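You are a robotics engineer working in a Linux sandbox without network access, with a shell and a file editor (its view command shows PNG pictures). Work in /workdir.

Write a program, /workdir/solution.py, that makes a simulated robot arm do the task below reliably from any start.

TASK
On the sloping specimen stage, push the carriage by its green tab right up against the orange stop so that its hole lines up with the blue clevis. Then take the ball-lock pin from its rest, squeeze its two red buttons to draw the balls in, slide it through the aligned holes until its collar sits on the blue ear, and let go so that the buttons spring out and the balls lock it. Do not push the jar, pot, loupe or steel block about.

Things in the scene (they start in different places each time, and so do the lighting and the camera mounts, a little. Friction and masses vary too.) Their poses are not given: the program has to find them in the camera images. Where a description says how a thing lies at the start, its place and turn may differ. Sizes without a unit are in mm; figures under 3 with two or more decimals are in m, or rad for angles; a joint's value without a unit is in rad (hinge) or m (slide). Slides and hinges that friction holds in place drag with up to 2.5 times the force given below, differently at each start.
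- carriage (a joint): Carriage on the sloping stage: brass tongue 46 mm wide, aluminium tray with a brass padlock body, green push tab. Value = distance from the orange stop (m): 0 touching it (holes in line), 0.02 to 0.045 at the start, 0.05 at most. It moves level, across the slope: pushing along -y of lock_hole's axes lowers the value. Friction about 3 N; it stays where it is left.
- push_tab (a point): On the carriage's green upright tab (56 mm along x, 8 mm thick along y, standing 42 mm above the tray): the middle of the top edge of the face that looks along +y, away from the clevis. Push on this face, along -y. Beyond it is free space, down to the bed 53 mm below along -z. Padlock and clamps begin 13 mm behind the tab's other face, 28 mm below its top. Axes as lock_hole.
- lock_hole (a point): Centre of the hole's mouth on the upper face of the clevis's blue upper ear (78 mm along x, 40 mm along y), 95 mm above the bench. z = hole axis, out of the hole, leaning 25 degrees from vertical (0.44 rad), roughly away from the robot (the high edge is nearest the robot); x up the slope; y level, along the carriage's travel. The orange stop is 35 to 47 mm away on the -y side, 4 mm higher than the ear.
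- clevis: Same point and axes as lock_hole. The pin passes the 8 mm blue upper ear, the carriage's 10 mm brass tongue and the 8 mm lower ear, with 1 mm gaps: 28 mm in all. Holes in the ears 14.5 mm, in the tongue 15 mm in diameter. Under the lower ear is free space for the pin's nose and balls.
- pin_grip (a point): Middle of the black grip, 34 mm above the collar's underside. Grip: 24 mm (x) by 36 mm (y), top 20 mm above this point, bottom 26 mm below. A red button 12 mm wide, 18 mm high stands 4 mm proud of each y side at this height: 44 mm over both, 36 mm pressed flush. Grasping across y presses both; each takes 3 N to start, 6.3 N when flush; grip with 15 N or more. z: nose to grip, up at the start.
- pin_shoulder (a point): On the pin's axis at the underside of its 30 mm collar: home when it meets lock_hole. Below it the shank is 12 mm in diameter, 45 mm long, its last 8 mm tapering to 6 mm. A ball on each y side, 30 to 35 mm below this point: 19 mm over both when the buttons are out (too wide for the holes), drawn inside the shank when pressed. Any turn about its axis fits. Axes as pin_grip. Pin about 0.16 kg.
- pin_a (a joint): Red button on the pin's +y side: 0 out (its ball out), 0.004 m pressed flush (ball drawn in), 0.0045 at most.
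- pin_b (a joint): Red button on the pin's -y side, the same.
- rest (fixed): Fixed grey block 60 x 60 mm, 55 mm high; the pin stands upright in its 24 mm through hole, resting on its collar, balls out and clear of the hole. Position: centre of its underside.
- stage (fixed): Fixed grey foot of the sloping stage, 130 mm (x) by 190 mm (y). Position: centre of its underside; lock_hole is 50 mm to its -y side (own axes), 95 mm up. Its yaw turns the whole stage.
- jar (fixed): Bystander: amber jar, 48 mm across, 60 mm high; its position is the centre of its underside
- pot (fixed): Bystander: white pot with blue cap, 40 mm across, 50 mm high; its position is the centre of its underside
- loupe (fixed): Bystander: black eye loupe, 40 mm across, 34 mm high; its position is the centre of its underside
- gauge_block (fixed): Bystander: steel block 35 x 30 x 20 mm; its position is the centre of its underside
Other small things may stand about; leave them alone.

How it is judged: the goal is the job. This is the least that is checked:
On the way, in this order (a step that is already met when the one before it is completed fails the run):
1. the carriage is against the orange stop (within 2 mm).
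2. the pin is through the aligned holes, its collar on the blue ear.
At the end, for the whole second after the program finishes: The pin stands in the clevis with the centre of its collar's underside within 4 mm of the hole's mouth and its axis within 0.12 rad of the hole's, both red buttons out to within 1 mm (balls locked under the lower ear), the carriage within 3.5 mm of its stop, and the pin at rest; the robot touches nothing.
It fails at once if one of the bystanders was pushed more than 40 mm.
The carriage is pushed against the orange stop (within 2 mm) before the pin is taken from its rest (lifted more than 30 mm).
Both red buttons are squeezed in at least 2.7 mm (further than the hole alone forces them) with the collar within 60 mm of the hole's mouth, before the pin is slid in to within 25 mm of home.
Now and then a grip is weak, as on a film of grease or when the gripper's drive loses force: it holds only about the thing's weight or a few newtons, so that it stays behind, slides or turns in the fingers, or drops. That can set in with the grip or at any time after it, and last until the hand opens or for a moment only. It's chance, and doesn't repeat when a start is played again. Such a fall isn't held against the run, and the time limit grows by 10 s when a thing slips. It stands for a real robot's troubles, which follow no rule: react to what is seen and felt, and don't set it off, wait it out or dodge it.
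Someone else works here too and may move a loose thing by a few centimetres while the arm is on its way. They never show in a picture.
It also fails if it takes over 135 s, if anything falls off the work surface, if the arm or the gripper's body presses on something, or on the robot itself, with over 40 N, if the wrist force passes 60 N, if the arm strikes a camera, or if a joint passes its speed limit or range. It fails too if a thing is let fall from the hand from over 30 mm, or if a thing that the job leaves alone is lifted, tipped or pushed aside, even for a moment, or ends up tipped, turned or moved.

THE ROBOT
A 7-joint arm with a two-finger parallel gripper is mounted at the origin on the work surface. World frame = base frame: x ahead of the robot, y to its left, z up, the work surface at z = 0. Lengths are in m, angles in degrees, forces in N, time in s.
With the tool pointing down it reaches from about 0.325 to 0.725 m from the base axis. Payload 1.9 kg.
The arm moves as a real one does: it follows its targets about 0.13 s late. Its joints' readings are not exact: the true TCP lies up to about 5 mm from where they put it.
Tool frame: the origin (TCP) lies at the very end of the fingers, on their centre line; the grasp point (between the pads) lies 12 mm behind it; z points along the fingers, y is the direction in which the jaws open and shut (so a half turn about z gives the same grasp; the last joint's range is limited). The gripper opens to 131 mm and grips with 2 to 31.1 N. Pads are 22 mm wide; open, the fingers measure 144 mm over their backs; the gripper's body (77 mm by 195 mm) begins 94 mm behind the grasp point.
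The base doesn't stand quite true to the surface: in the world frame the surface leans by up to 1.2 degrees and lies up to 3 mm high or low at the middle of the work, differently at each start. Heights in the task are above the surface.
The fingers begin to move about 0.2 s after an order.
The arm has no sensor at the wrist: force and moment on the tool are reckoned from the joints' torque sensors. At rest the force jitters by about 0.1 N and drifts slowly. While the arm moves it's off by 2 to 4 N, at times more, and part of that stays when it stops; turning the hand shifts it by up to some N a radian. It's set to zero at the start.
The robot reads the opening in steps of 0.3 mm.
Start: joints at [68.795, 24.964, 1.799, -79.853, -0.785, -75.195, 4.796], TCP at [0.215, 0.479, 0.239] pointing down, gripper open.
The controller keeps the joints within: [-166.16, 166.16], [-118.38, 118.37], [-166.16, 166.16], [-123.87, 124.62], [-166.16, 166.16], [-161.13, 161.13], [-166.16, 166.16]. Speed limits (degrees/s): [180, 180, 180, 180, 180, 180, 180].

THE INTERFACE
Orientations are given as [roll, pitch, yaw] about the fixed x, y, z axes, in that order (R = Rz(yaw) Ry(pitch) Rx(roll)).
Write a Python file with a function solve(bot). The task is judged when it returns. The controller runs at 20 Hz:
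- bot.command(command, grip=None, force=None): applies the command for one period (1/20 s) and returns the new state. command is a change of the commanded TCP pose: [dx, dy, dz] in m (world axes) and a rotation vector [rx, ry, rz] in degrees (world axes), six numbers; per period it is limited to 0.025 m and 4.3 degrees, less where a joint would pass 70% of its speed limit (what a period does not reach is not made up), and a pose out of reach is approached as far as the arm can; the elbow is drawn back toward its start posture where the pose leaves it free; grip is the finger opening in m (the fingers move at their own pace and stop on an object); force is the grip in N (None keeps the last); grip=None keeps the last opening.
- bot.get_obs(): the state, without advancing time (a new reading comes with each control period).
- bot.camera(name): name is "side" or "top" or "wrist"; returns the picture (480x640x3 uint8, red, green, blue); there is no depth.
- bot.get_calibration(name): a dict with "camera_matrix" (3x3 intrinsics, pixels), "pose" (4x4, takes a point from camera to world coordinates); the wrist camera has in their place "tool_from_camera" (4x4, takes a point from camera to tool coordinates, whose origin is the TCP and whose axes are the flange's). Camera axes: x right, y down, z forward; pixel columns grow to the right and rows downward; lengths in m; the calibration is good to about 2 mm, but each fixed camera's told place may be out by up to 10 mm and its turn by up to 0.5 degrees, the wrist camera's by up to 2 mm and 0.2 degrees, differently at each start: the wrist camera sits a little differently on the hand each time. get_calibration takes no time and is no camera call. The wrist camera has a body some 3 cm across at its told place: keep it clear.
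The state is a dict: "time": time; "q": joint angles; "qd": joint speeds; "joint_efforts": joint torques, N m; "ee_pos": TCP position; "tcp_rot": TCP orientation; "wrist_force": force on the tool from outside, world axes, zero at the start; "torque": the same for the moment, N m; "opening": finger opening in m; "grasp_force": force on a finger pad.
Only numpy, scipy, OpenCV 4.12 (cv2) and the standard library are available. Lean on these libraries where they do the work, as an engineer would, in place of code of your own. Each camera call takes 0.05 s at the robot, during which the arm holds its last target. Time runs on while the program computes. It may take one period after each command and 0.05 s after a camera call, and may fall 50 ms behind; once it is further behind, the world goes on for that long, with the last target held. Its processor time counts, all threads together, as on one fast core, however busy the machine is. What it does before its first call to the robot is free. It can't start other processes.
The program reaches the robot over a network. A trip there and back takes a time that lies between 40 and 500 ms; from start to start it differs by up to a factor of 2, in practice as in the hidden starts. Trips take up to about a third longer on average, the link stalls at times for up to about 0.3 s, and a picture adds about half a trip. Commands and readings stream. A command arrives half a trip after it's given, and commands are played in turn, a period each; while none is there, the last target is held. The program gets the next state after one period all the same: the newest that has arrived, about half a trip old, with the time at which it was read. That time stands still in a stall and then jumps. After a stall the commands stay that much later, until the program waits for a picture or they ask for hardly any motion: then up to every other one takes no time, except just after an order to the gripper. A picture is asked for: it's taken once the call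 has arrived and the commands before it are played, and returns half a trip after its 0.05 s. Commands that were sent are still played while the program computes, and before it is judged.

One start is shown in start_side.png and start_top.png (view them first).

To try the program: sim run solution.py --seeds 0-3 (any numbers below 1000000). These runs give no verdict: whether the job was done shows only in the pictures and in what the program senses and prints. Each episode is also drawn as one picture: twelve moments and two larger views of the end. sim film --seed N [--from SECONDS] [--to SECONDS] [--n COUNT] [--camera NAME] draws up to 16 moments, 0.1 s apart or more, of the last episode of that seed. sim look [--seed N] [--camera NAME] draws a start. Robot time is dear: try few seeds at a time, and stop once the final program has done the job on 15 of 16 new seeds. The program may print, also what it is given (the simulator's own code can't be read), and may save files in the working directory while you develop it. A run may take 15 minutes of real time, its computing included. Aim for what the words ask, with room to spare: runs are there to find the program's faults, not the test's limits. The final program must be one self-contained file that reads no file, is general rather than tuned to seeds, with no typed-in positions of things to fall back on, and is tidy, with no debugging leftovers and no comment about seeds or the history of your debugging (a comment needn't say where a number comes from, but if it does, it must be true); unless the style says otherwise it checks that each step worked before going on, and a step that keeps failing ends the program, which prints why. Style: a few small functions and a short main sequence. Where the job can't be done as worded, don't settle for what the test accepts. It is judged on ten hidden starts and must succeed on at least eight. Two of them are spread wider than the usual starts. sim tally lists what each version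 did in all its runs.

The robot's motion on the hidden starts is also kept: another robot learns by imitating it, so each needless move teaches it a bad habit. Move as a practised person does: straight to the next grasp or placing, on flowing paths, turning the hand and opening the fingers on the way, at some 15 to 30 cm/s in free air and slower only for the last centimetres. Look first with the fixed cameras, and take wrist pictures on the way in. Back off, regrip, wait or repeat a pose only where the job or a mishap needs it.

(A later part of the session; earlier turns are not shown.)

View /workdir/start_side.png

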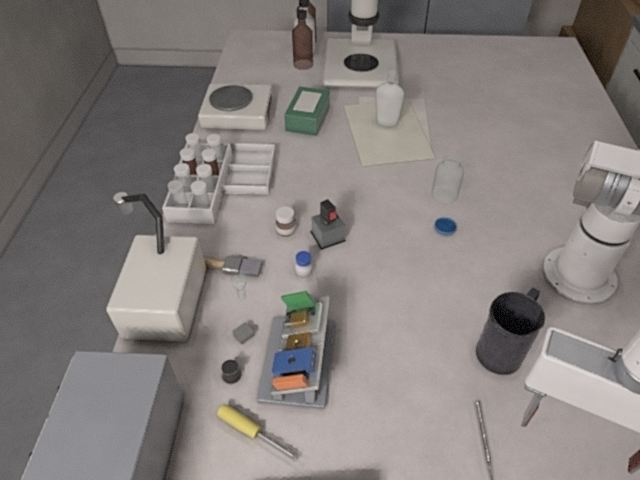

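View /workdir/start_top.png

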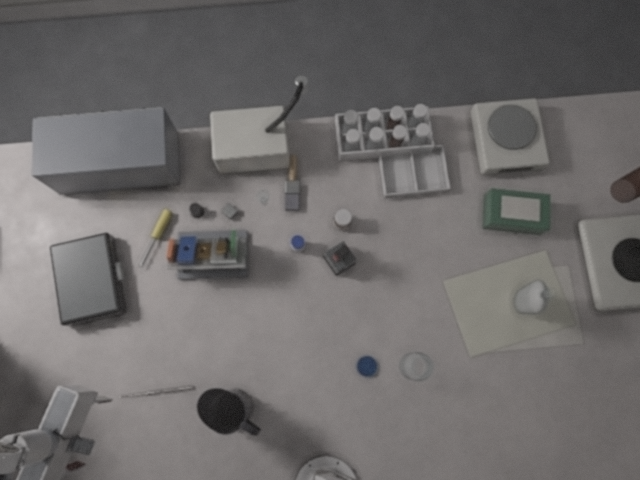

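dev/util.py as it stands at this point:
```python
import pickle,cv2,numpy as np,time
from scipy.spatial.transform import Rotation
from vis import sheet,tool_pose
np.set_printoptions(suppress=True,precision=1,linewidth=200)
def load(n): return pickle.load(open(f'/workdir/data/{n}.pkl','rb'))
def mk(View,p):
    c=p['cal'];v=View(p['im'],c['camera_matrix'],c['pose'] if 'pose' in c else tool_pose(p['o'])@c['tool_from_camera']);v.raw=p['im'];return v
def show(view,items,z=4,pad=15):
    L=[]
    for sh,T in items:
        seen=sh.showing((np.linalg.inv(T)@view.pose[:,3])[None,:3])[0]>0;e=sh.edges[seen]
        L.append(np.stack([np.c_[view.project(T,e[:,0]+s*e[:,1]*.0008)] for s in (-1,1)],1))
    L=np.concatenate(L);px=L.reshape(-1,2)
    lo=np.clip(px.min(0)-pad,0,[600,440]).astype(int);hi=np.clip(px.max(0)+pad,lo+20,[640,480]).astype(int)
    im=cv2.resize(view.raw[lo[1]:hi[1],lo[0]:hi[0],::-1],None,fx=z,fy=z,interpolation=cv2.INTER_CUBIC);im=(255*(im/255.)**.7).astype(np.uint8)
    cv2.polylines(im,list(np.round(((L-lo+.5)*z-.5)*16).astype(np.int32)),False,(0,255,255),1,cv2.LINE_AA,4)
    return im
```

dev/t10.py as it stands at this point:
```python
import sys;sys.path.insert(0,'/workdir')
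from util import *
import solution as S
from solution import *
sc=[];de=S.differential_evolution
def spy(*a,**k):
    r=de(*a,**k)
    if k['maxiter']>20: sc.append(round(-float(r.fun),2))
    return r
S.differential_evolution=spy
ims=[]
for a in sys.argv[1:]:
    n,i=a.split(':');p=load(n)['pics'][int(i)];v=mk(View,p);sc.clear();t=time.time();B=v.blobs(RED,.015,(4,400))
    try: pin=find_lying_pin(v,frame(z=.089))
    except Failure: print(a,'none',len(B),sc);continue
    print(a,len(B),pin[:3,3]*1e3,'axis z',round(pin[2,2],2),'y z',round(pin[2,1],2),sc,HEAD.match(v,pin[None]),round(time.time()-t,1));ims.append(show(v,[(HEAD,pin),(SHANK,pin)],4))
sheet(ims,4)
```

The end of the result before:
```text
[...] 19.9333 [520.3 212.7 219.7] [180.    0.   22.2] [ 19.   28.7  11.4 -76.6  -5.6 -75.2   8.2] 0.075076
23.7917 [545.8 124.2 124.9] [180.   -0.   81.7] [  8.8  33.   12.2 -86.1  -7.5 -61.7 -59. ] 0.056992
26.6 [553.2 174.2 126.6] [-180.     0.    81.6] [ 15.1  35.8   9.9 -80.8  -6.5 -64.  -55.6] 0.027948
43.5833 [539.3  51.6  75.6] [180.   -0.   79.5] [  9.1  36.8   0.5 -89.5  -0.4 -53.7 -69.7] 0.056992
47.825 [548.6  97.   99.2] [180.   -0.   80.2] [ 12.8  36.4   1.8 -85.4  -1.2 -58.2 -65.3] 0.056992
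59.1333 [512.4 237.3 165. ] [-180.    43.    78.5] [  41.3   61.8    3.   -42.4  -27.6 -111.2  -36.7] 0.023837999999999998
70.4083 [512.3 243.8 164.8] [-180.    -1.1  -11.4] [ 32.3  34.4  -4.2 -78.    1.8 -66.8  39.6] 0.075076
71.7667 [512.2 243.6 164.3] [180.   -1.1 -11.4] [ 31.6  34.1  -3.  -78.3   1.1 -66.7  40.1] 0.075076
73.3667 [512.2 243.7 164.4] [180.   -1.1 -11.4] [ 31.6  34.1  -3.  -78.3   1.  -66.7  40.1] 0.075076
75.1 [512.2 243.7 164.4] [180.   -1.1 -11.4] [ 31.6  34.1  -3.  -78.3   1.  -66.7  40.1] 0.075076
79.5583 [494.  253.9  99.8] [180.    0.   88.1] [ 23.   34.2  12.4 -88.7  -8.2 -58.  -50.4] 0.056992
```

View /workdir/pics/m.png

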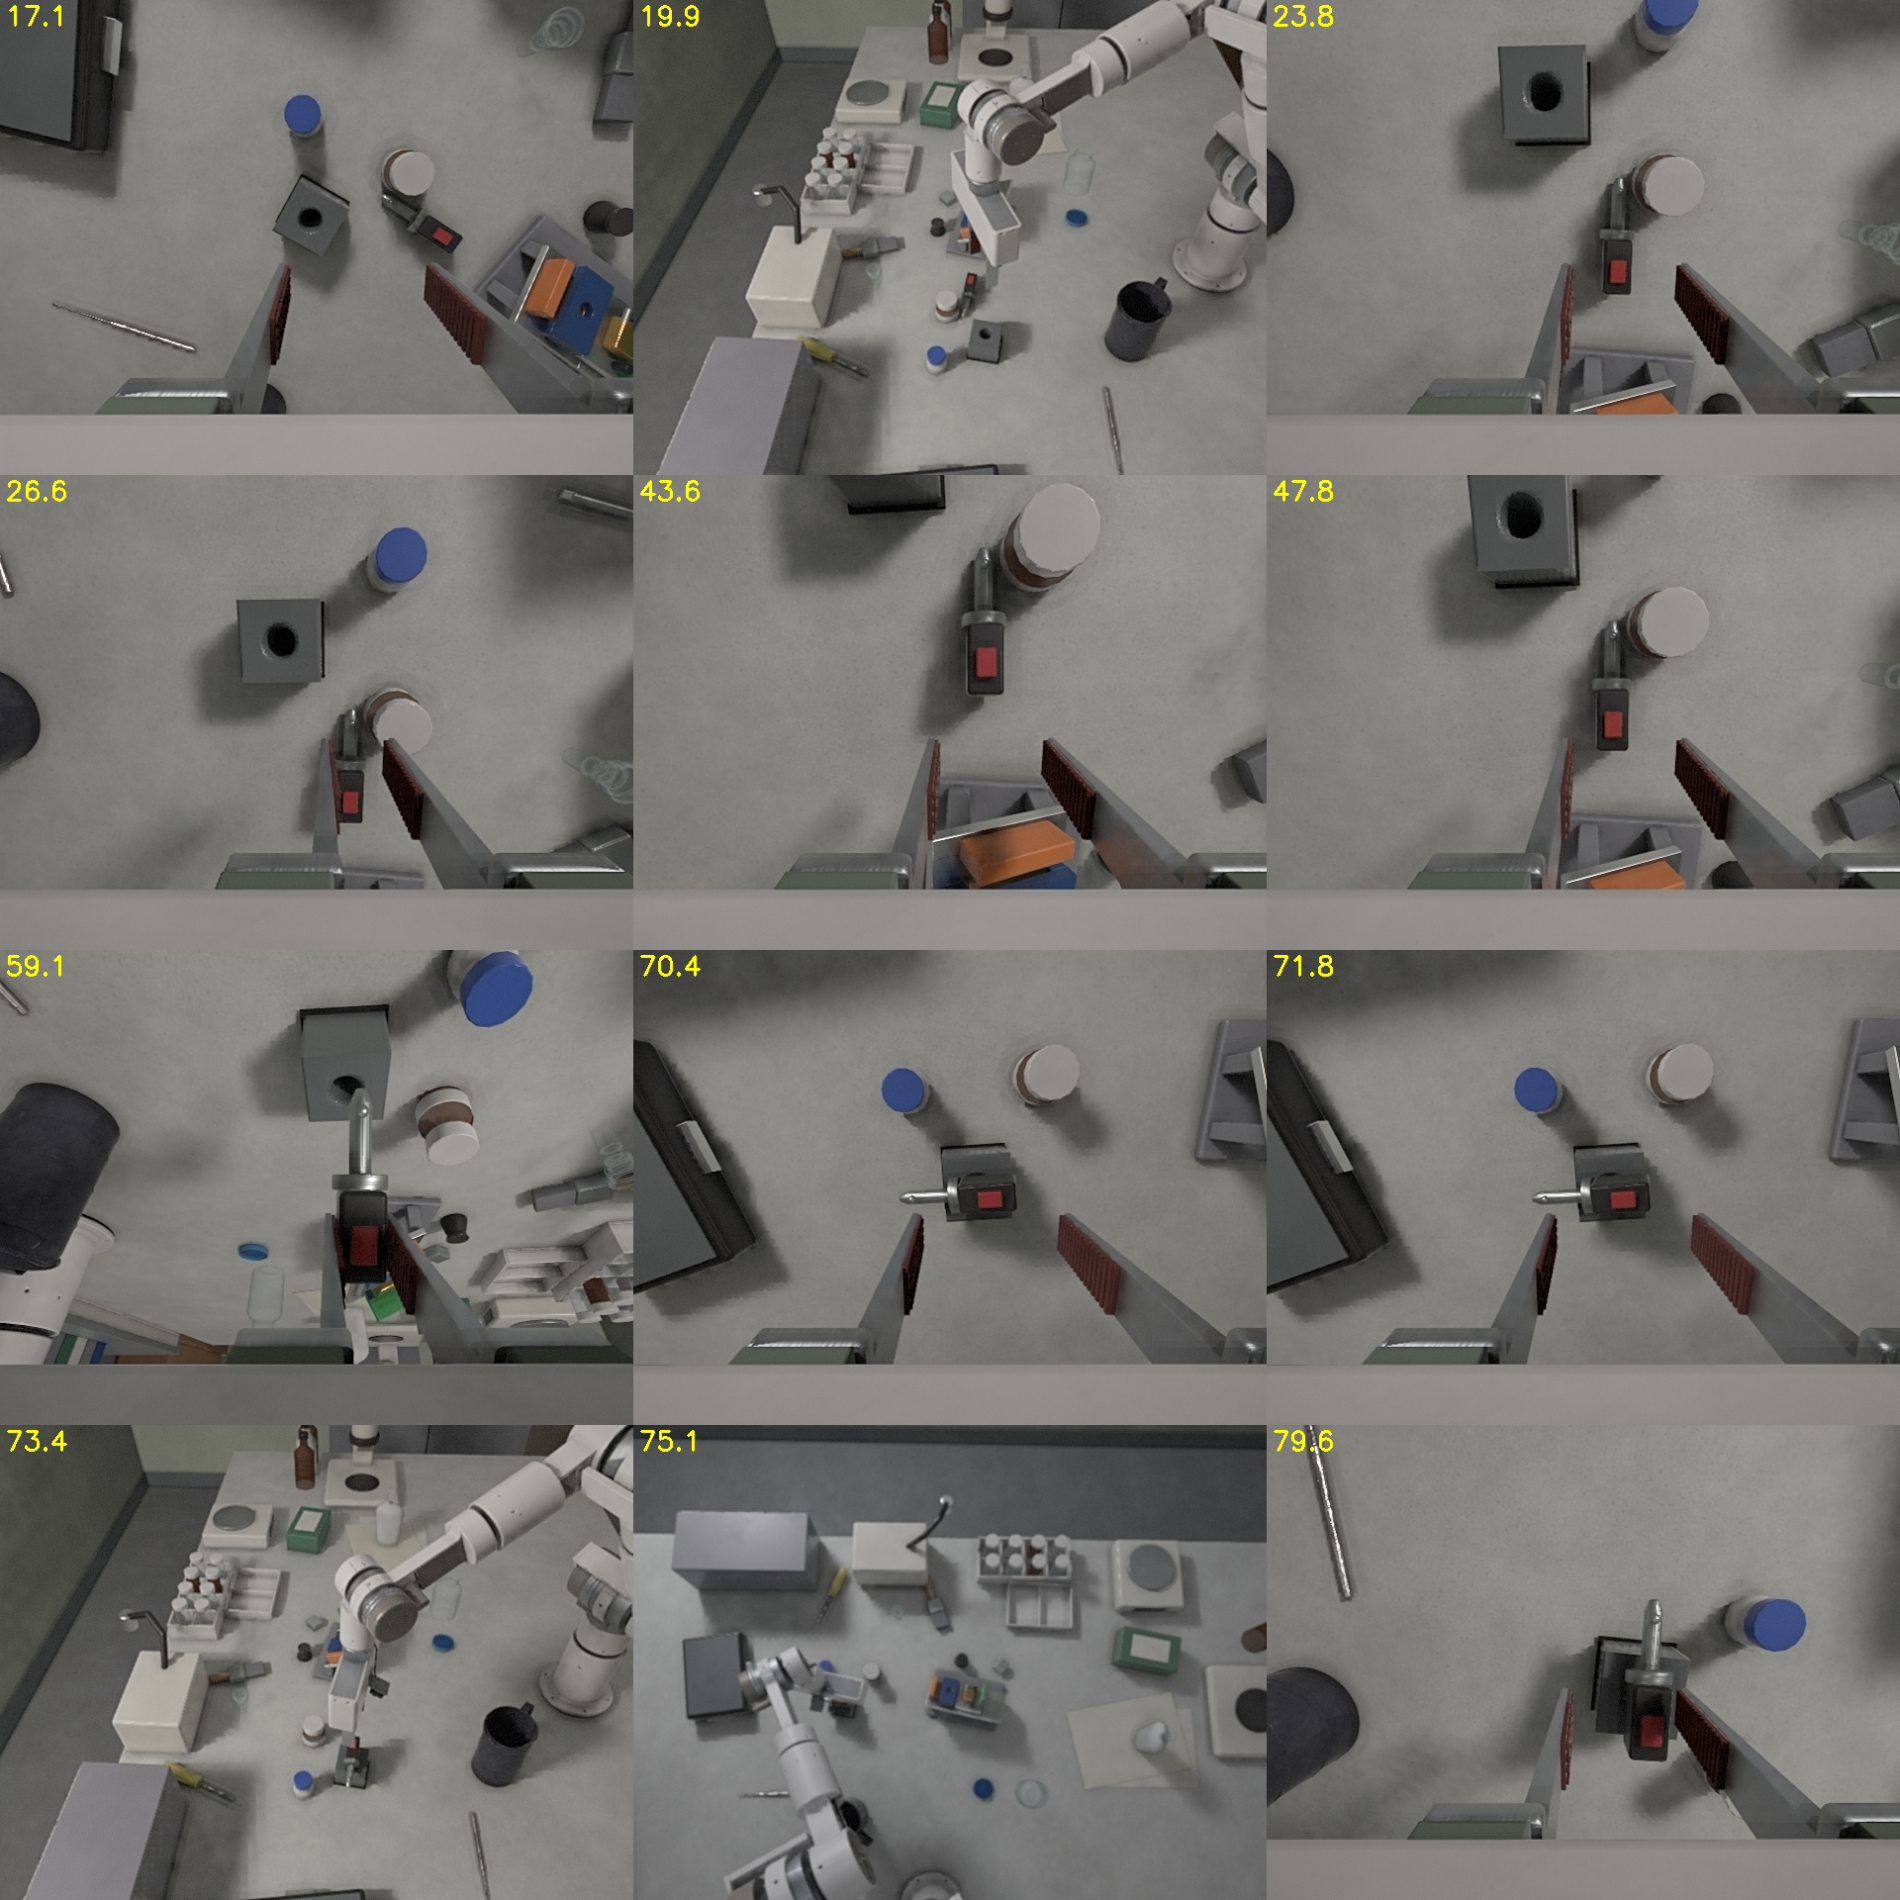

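```bash
cd /workdir/dev && sed -i 's/frame(z=.089))/frame(z=.089),0.3)/' t10.py && python3 t10.py r23:3 r23:4 r23:5 r23:6 r23:7 r23:8 r23:10 r23:12 r23:13 r23:14; python3 - <<'E'
from util import *
d=load('r23')
for i,(c,g,o) in enumerate(d['log']):
    if 48<o['time']<70 and i%5==0: print(round(o['time'],2),o['ee_pos']*1e3,o['tcp_rot'],o['wrist_force'],round(o['opening']*1e3,1),round(o['grasp_force'],1))
E
```

View /workdir/pics/m.png

```text
r23:3 4 [548.7  97.5  22.2] axis z -0.12 y z 0.99 [0.61, 0.65] [0.6] 1.8
r23:4 2 [546.  118.1  35.7] axis z -0.04 y z 1.0 [0.59, 0.59] [0.5] 0.8
r23:5 0 [548.   96.7  22.5] axis z 0.18 y z 0.98 [0.58, 0.69] [0.5] 0.9
r23:6 0 [548.2 101.   17.6] axis z 0.06 y z 1.0 [0.66, 0.71] [0.6] 0.7
r23:7 7 [548.6  96.8  15.1] axis z 0.15 y z 0.99 [0.66, 0.8] [0.7] 2.4
r23:8 1 [547.9  97.2  24.9] axis z 0.13 y z 0.99 [0.66, 0.74] [0.5] 1.2
r23:10 0 [486.1 237.5  15.9] axis z 0.04 y z 0.82 [0.65, 0.66] [0.6] 0.9
r23:12 2 [512.4 242.5  54.1] axis z -0.05 y z 0.82 [0.4, 0.4] [0.4] 0.7
r23:13 2 [494.2 253.9  19.7] axis z 0.05 y z 0.71 [0.69, 0.69] [0.5] 0.6
r23:14 0 [534.9 213.8  33. ] axis z -0.03 y z -0.04 [0.75, 0.76] [0.7] 0.9
49.02 [548.4  97.   98.8] [180.    0.   80.2] [-2.4 -0.1  1.6] 57.0 0.0
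49.28 [548.4  97.   98.8] [180.    0.   80.2] [-2.3  0.1  1.7] 57.0 0.0
49.42 [548.4  97.   98.8] [180.    0.   80.2] [-2.3  0.1  1.7] 57.0 0.0
49.77 [548.4  97.   97.1] [180.    0.   80.2] [-2.6  1.   1.8] 57.0 0.0
50.02 [548.3  97.1  94.5] [180.    0.   80.2] [-3.1  0.4 -0.6] 57.0 0.0
50.23 [548.3  97.1  91. ] [-180.    -0.    80.3] [-2.3  1.3  0.9] 57.0 0.0
50.48 [548.2  97.2  86.7] [-180.    -0.    80.4] [-2.  -0.   1.1] 57.0 0.0
50.73 [548.1  97.2  82.5] [-180.    -0.    80.4] [-2.1 -0.5  1.2] 57.0 0.0
51.01 [548.1  97.2  77.9] [-180.     0.    80.5] [-2.9  0.8  0.9] 57.0 0.0
51.28 [548.   97.2  73.2] [-180.     0.    80.5] [-2.1  0.3  2.9] 57.0 0.0
51.52 [547.9  97.2  69.2] [-180.     0.    80.6] [-1.7  1.2  0.1] 57.0 0.0
51.78 [547.8  97.2  64.9] [-180.     0.    80.7] [-2.4 -0.8  1.2] 57.0 0.0
52.02 [547.7  97.2  60.9] [-180.     0.    80.7] [-1.6  0.5  0.1] 57.0 0.0
52.22 [547.7  97.2  58. ] [-180.     0.    80.7] [-3.   1.1  0.5] 57.0 0.0
52.53 [547.7  97.2  53.6] [-180.     0.    80.7] [-1.6  0.3  0.3] 57.0 0.0
52.77 [547.7  97.1  50.2] [-180.     0.    80.7] [-1.1  0.5 -0.5] 57.0 0.0
53.02 [547.7  97.2  46.7] [-180.     0.    80.7] [-1.8 -0.7  2.1] 57.0 0.0
53.28 [547.7  97.2  43.1] [-180.     0.    80.7] [-2.4 -0.4 -0.2] 57.0 0.0
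53.53 [547.7  97.2  39.6] [-180.     0.    80.7] [-3.   0.4  1.4] 57.0 0.0
53.78 [547.7  97.2  36.1] [-180.     0.    80.7] [-1.4  0.4  1.9] 57.0 0.0
54.03 [547.7  97.2  32.6] [-180.     0.    80.7] [-1.7  1.4  1.2] 57.0 0.0
54.27 [547.7  97.2  29.2] [-180.     0.    80.7] [-2.8 -0.   0.5] 57.0 0.0
54.53 [547.7  97.2  25.6] [-180.     0.    80.7] [-2.2  0.2  1.6] 57.0 0.0
54.77 [547.7  97.2  22.2] [-180.     0.    80.7] [-2.9 -0.4  1. ] 57.0 0.0
55.02 [547.7  97.2  18.8] [-180.     0.    80.7] [-1.1 -0.2 -0. ] 57.0 0.0
55.28 [547.7  97.2  15.8] [-180.     0.    80.7] [-3.2 -1.   1. ] 57.0 0.0
55.48 [547.7  97.2  15.3] [-180.     0.    80.7] [-2.2 -1.   1. ] 30.1 0.0
55.75 [547.7  97.1  15.3] [-180.     0.    80.7] [-1.6 -0.7  2.1] 23.8 21.8
56.01 [547.7  97.1  15.3] [-180.     0.    80.7] [-1.7 -0.6  2.3] 23.8 21.8
56.29 [545.6  97.   16. ] [-179.7    0.1   80.7] [-1.6  0.4 -3. ] 23.8 21.8
56.53 [547.2  97.1  40.3] [-179.9    0.    80.7] [-1.6 -0.3 -2.2] 23.8 21.8
56.78 [547.4  97.2  81.3] [-180.     0.1   80.7] [-4.3 -0.3 -2.3] 23.8 21.8
57.02 [544.7 108.6 132.4] [-180.     0.    80.6] [-2.3 -0.8 -2.2] 23.8 21.8
57.27 [540.3 128.8 197. ] [179.9   0.5  80.5] [-2.6 -1.5 -1. ] 23.8 21.8
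57.52 [535.5 148.3 231.8] [179.9   7.6  80.2] [-2.2 -1.2 -0.5] 23.8 21.8
57.79 [529.3 169.8 232.6] [-179.6   22.5   79.8] [-1.2 -0.3 -0.9] 23.8 21.8
58.03 [525.  187.3 230.2] [-179.6   35.7   79.3] [-2.2 -0.2  0.5] 23.8 21.8
58.27 [519.7 206.9 211.3] [-179.6   42.1   78.9] [-3.1 -0.   0.7] 23.8 21.8
59.43 [512.3 237.3 164.7] [-180.    43.    78.5] [-2.2 -0.1  0.4] 23.8 21.8
59.67 [512.3 237.3 164.7] [-180.    43.    78.5] [-2.3 -0.7  0.4] 23.8 21.8
59.91 [512.4 237.5 164.5] [-180.    43.    78.5] [-0.9 -0.   0.3] 23.8 21.8
60.14 [512.8 239.8 161.4] [179.9  43.   78.4] [-0.9 -0.2 -0.1] 23.8 21.8
60.42 [512.3 249.2 145.9] [-179.9   43.    78.7] [-2.7 -0.4 -1.3] 23.8 21.8
60.67 [512.6 251.6 139. ] [-179.9   42.9   78.6] [-2.3 -0.8  0.2] 23.8 21.8
60.92 [512.7 251.4 133.6] [-180.    43.    78.6] [-1.   0.3 -0.4] 23.8 21.8
61.17 [512.6 251.3 127.8] [-180.    43.    78.6] [-2.   0.1  0.4] 23.8 21.8
61.42 [512.6 251.3 124.7] [-180.    43.    78.6] [-1.5  0.4 -0.2] 23.8 21.8
61.67 [512.6 251.4 124.2] [-180.    43.    78.6] [-0.9 -0.8 -0.5] 24.1 5.5
61.86 [513.3 253.6 124.5] [-180.    43.    78.5] [-1.1 -0.5 -0.2] 24.1 5.5
62.16 [514.5 260.6 121.6] [-180.    43.    78.6] [-2.8 -1.3  0.8] 24.1 5.5
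62.42 [515.3 265.  118.2] [-179.9   43.    78.6] [-2.   0.5 -1.6] 24.1 5.5
62.67 [515.6 265.7 118. ] [-180.    43.    78.6] [-0.5  1.  -0.8] 24.1 5.5
62.93 [515.  264.3 113.8] [-179.9   43.    78.7] [-3.6 -0.4 -0.4] 24.1 5.5
63.15 [514.4 261.4 107.5] [-180.    43.    78.6] [-2.4  0.2  0.3] 24.1 5.5
63.41 [513.6 256.4  97.8] [-179.9   43.    78.6] [-0.9  0.2  0.8] 24.1 5.5
63.67 [513.4 254.3  91.9] [180.   42.9  78.5] [-1.5  0.3  1.1] 24.1 5.5
63.92 [513.2 254.   87.7] [-180.    43.    78.6] [0.  0.7 0.5] 24.1 5.5
64.17 [513.2 253.9  85.2] [-180.    43.    78.6] [-1.4 -0.4  0.3] 24.1 5.5
64.42 [513.3 253.7  85. ] [-180.    43.    78.5] [-1.   0.  -0.4] 24.1 5.5
64.67 [513.1 253.8  84.9] [-180.    43.    78.6] [-1.3  0.2 -0.2] 24.1 5.5
64.89 [513.1 253.9  84.9] [-180.    43.    78.6] [-1.5  0.  -0.4] 24.1 5.5
65.15 [513.  253.8  84.9] [-179.9   43.    78.6] [-1.9 -0.2 -0.4] 24.1 5.5
65.42 [513.2 254.   84.4] [-180.    43.    78.6] [-1.7 -1.1  0.5] 24.1 5.5
65.67 [513.2 253.9  83.4] [180.   43.1  78.5] [-1.6  0.9  3.6] 24.1 5.5
65.92 [513.4 253.5  82.9] [179.9  43.2  78.4] [-3.6  0.7  9.1] 23.8 5.5
66.12 [513.4 253.4  82.9] [179.9  43.2  78.4] [-3.2  0.3  9.4] 23.8 5.5
66.43 [513.4 253.4  82.9] [179.8  43.2  78.4] [-3.   0.3  8.9] 23.8 5.5
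66.67 [513.8 254.4  82.6] [179.9  43.   78.5] [-1.2  0.2  0.2] 25.5 0.0
66.89 [515.7 264.3  94.1] [179.9  43.1  78.5] [-2.7 -1.5  0.2] 55.9 0.0
67.16 [521.6 290.1 121.7] [179.8  43.1  78.6] [-0.7  0.8  0.1] 57.0 0.0
67.42 [521.8 301.9 129.5] [-179.8   43.2   79. ] [-1.4  0.9  1.8] 57.0 0.0
67.66 [521.8 300.1 134.8] [-179.8   43.2   78.8] [-3.   1.8  1.6] 57.0 0.0
67.91 [519.9 288.6 171.2] [179.6  42.9  77.8] [-1.3 -0.3 -2.2] 57.0 0.0
68.11 [519.2 279.3 196.3] [176.9  40.6  71.1] [-1.9  0.6  0.4] 57.0 0.0
68.41 [518.3 275.8 198.6] [172.4  34.1  55.1] [-1.6  1.5  0.6] 57.0 0.0
68.64 [518.2 274.  199.2] [170.3  27.7  42.5] [-1.7  0.5 -0.3] 57.0 0.0
68.78 [518.  273.  199.6] [169.9  23.7  35.3] [-0.8  1.5 -0. ] 57.0 0.0
69.15 [517.3 270.1 200.8] [171.2  13.4  17.7] [-2.7  2.5 -0.8] 57.0 0.0
69.42 [517.3 268.4 200.7] [173.6   7.4   7. ] [-2.7  1.9  1.4] 57.0 0.0
69.67 [516.8 265.7 200.1] [177.4   1.6  -4.6] [-0.5  1.4  1.3] 57.0 0.0
```

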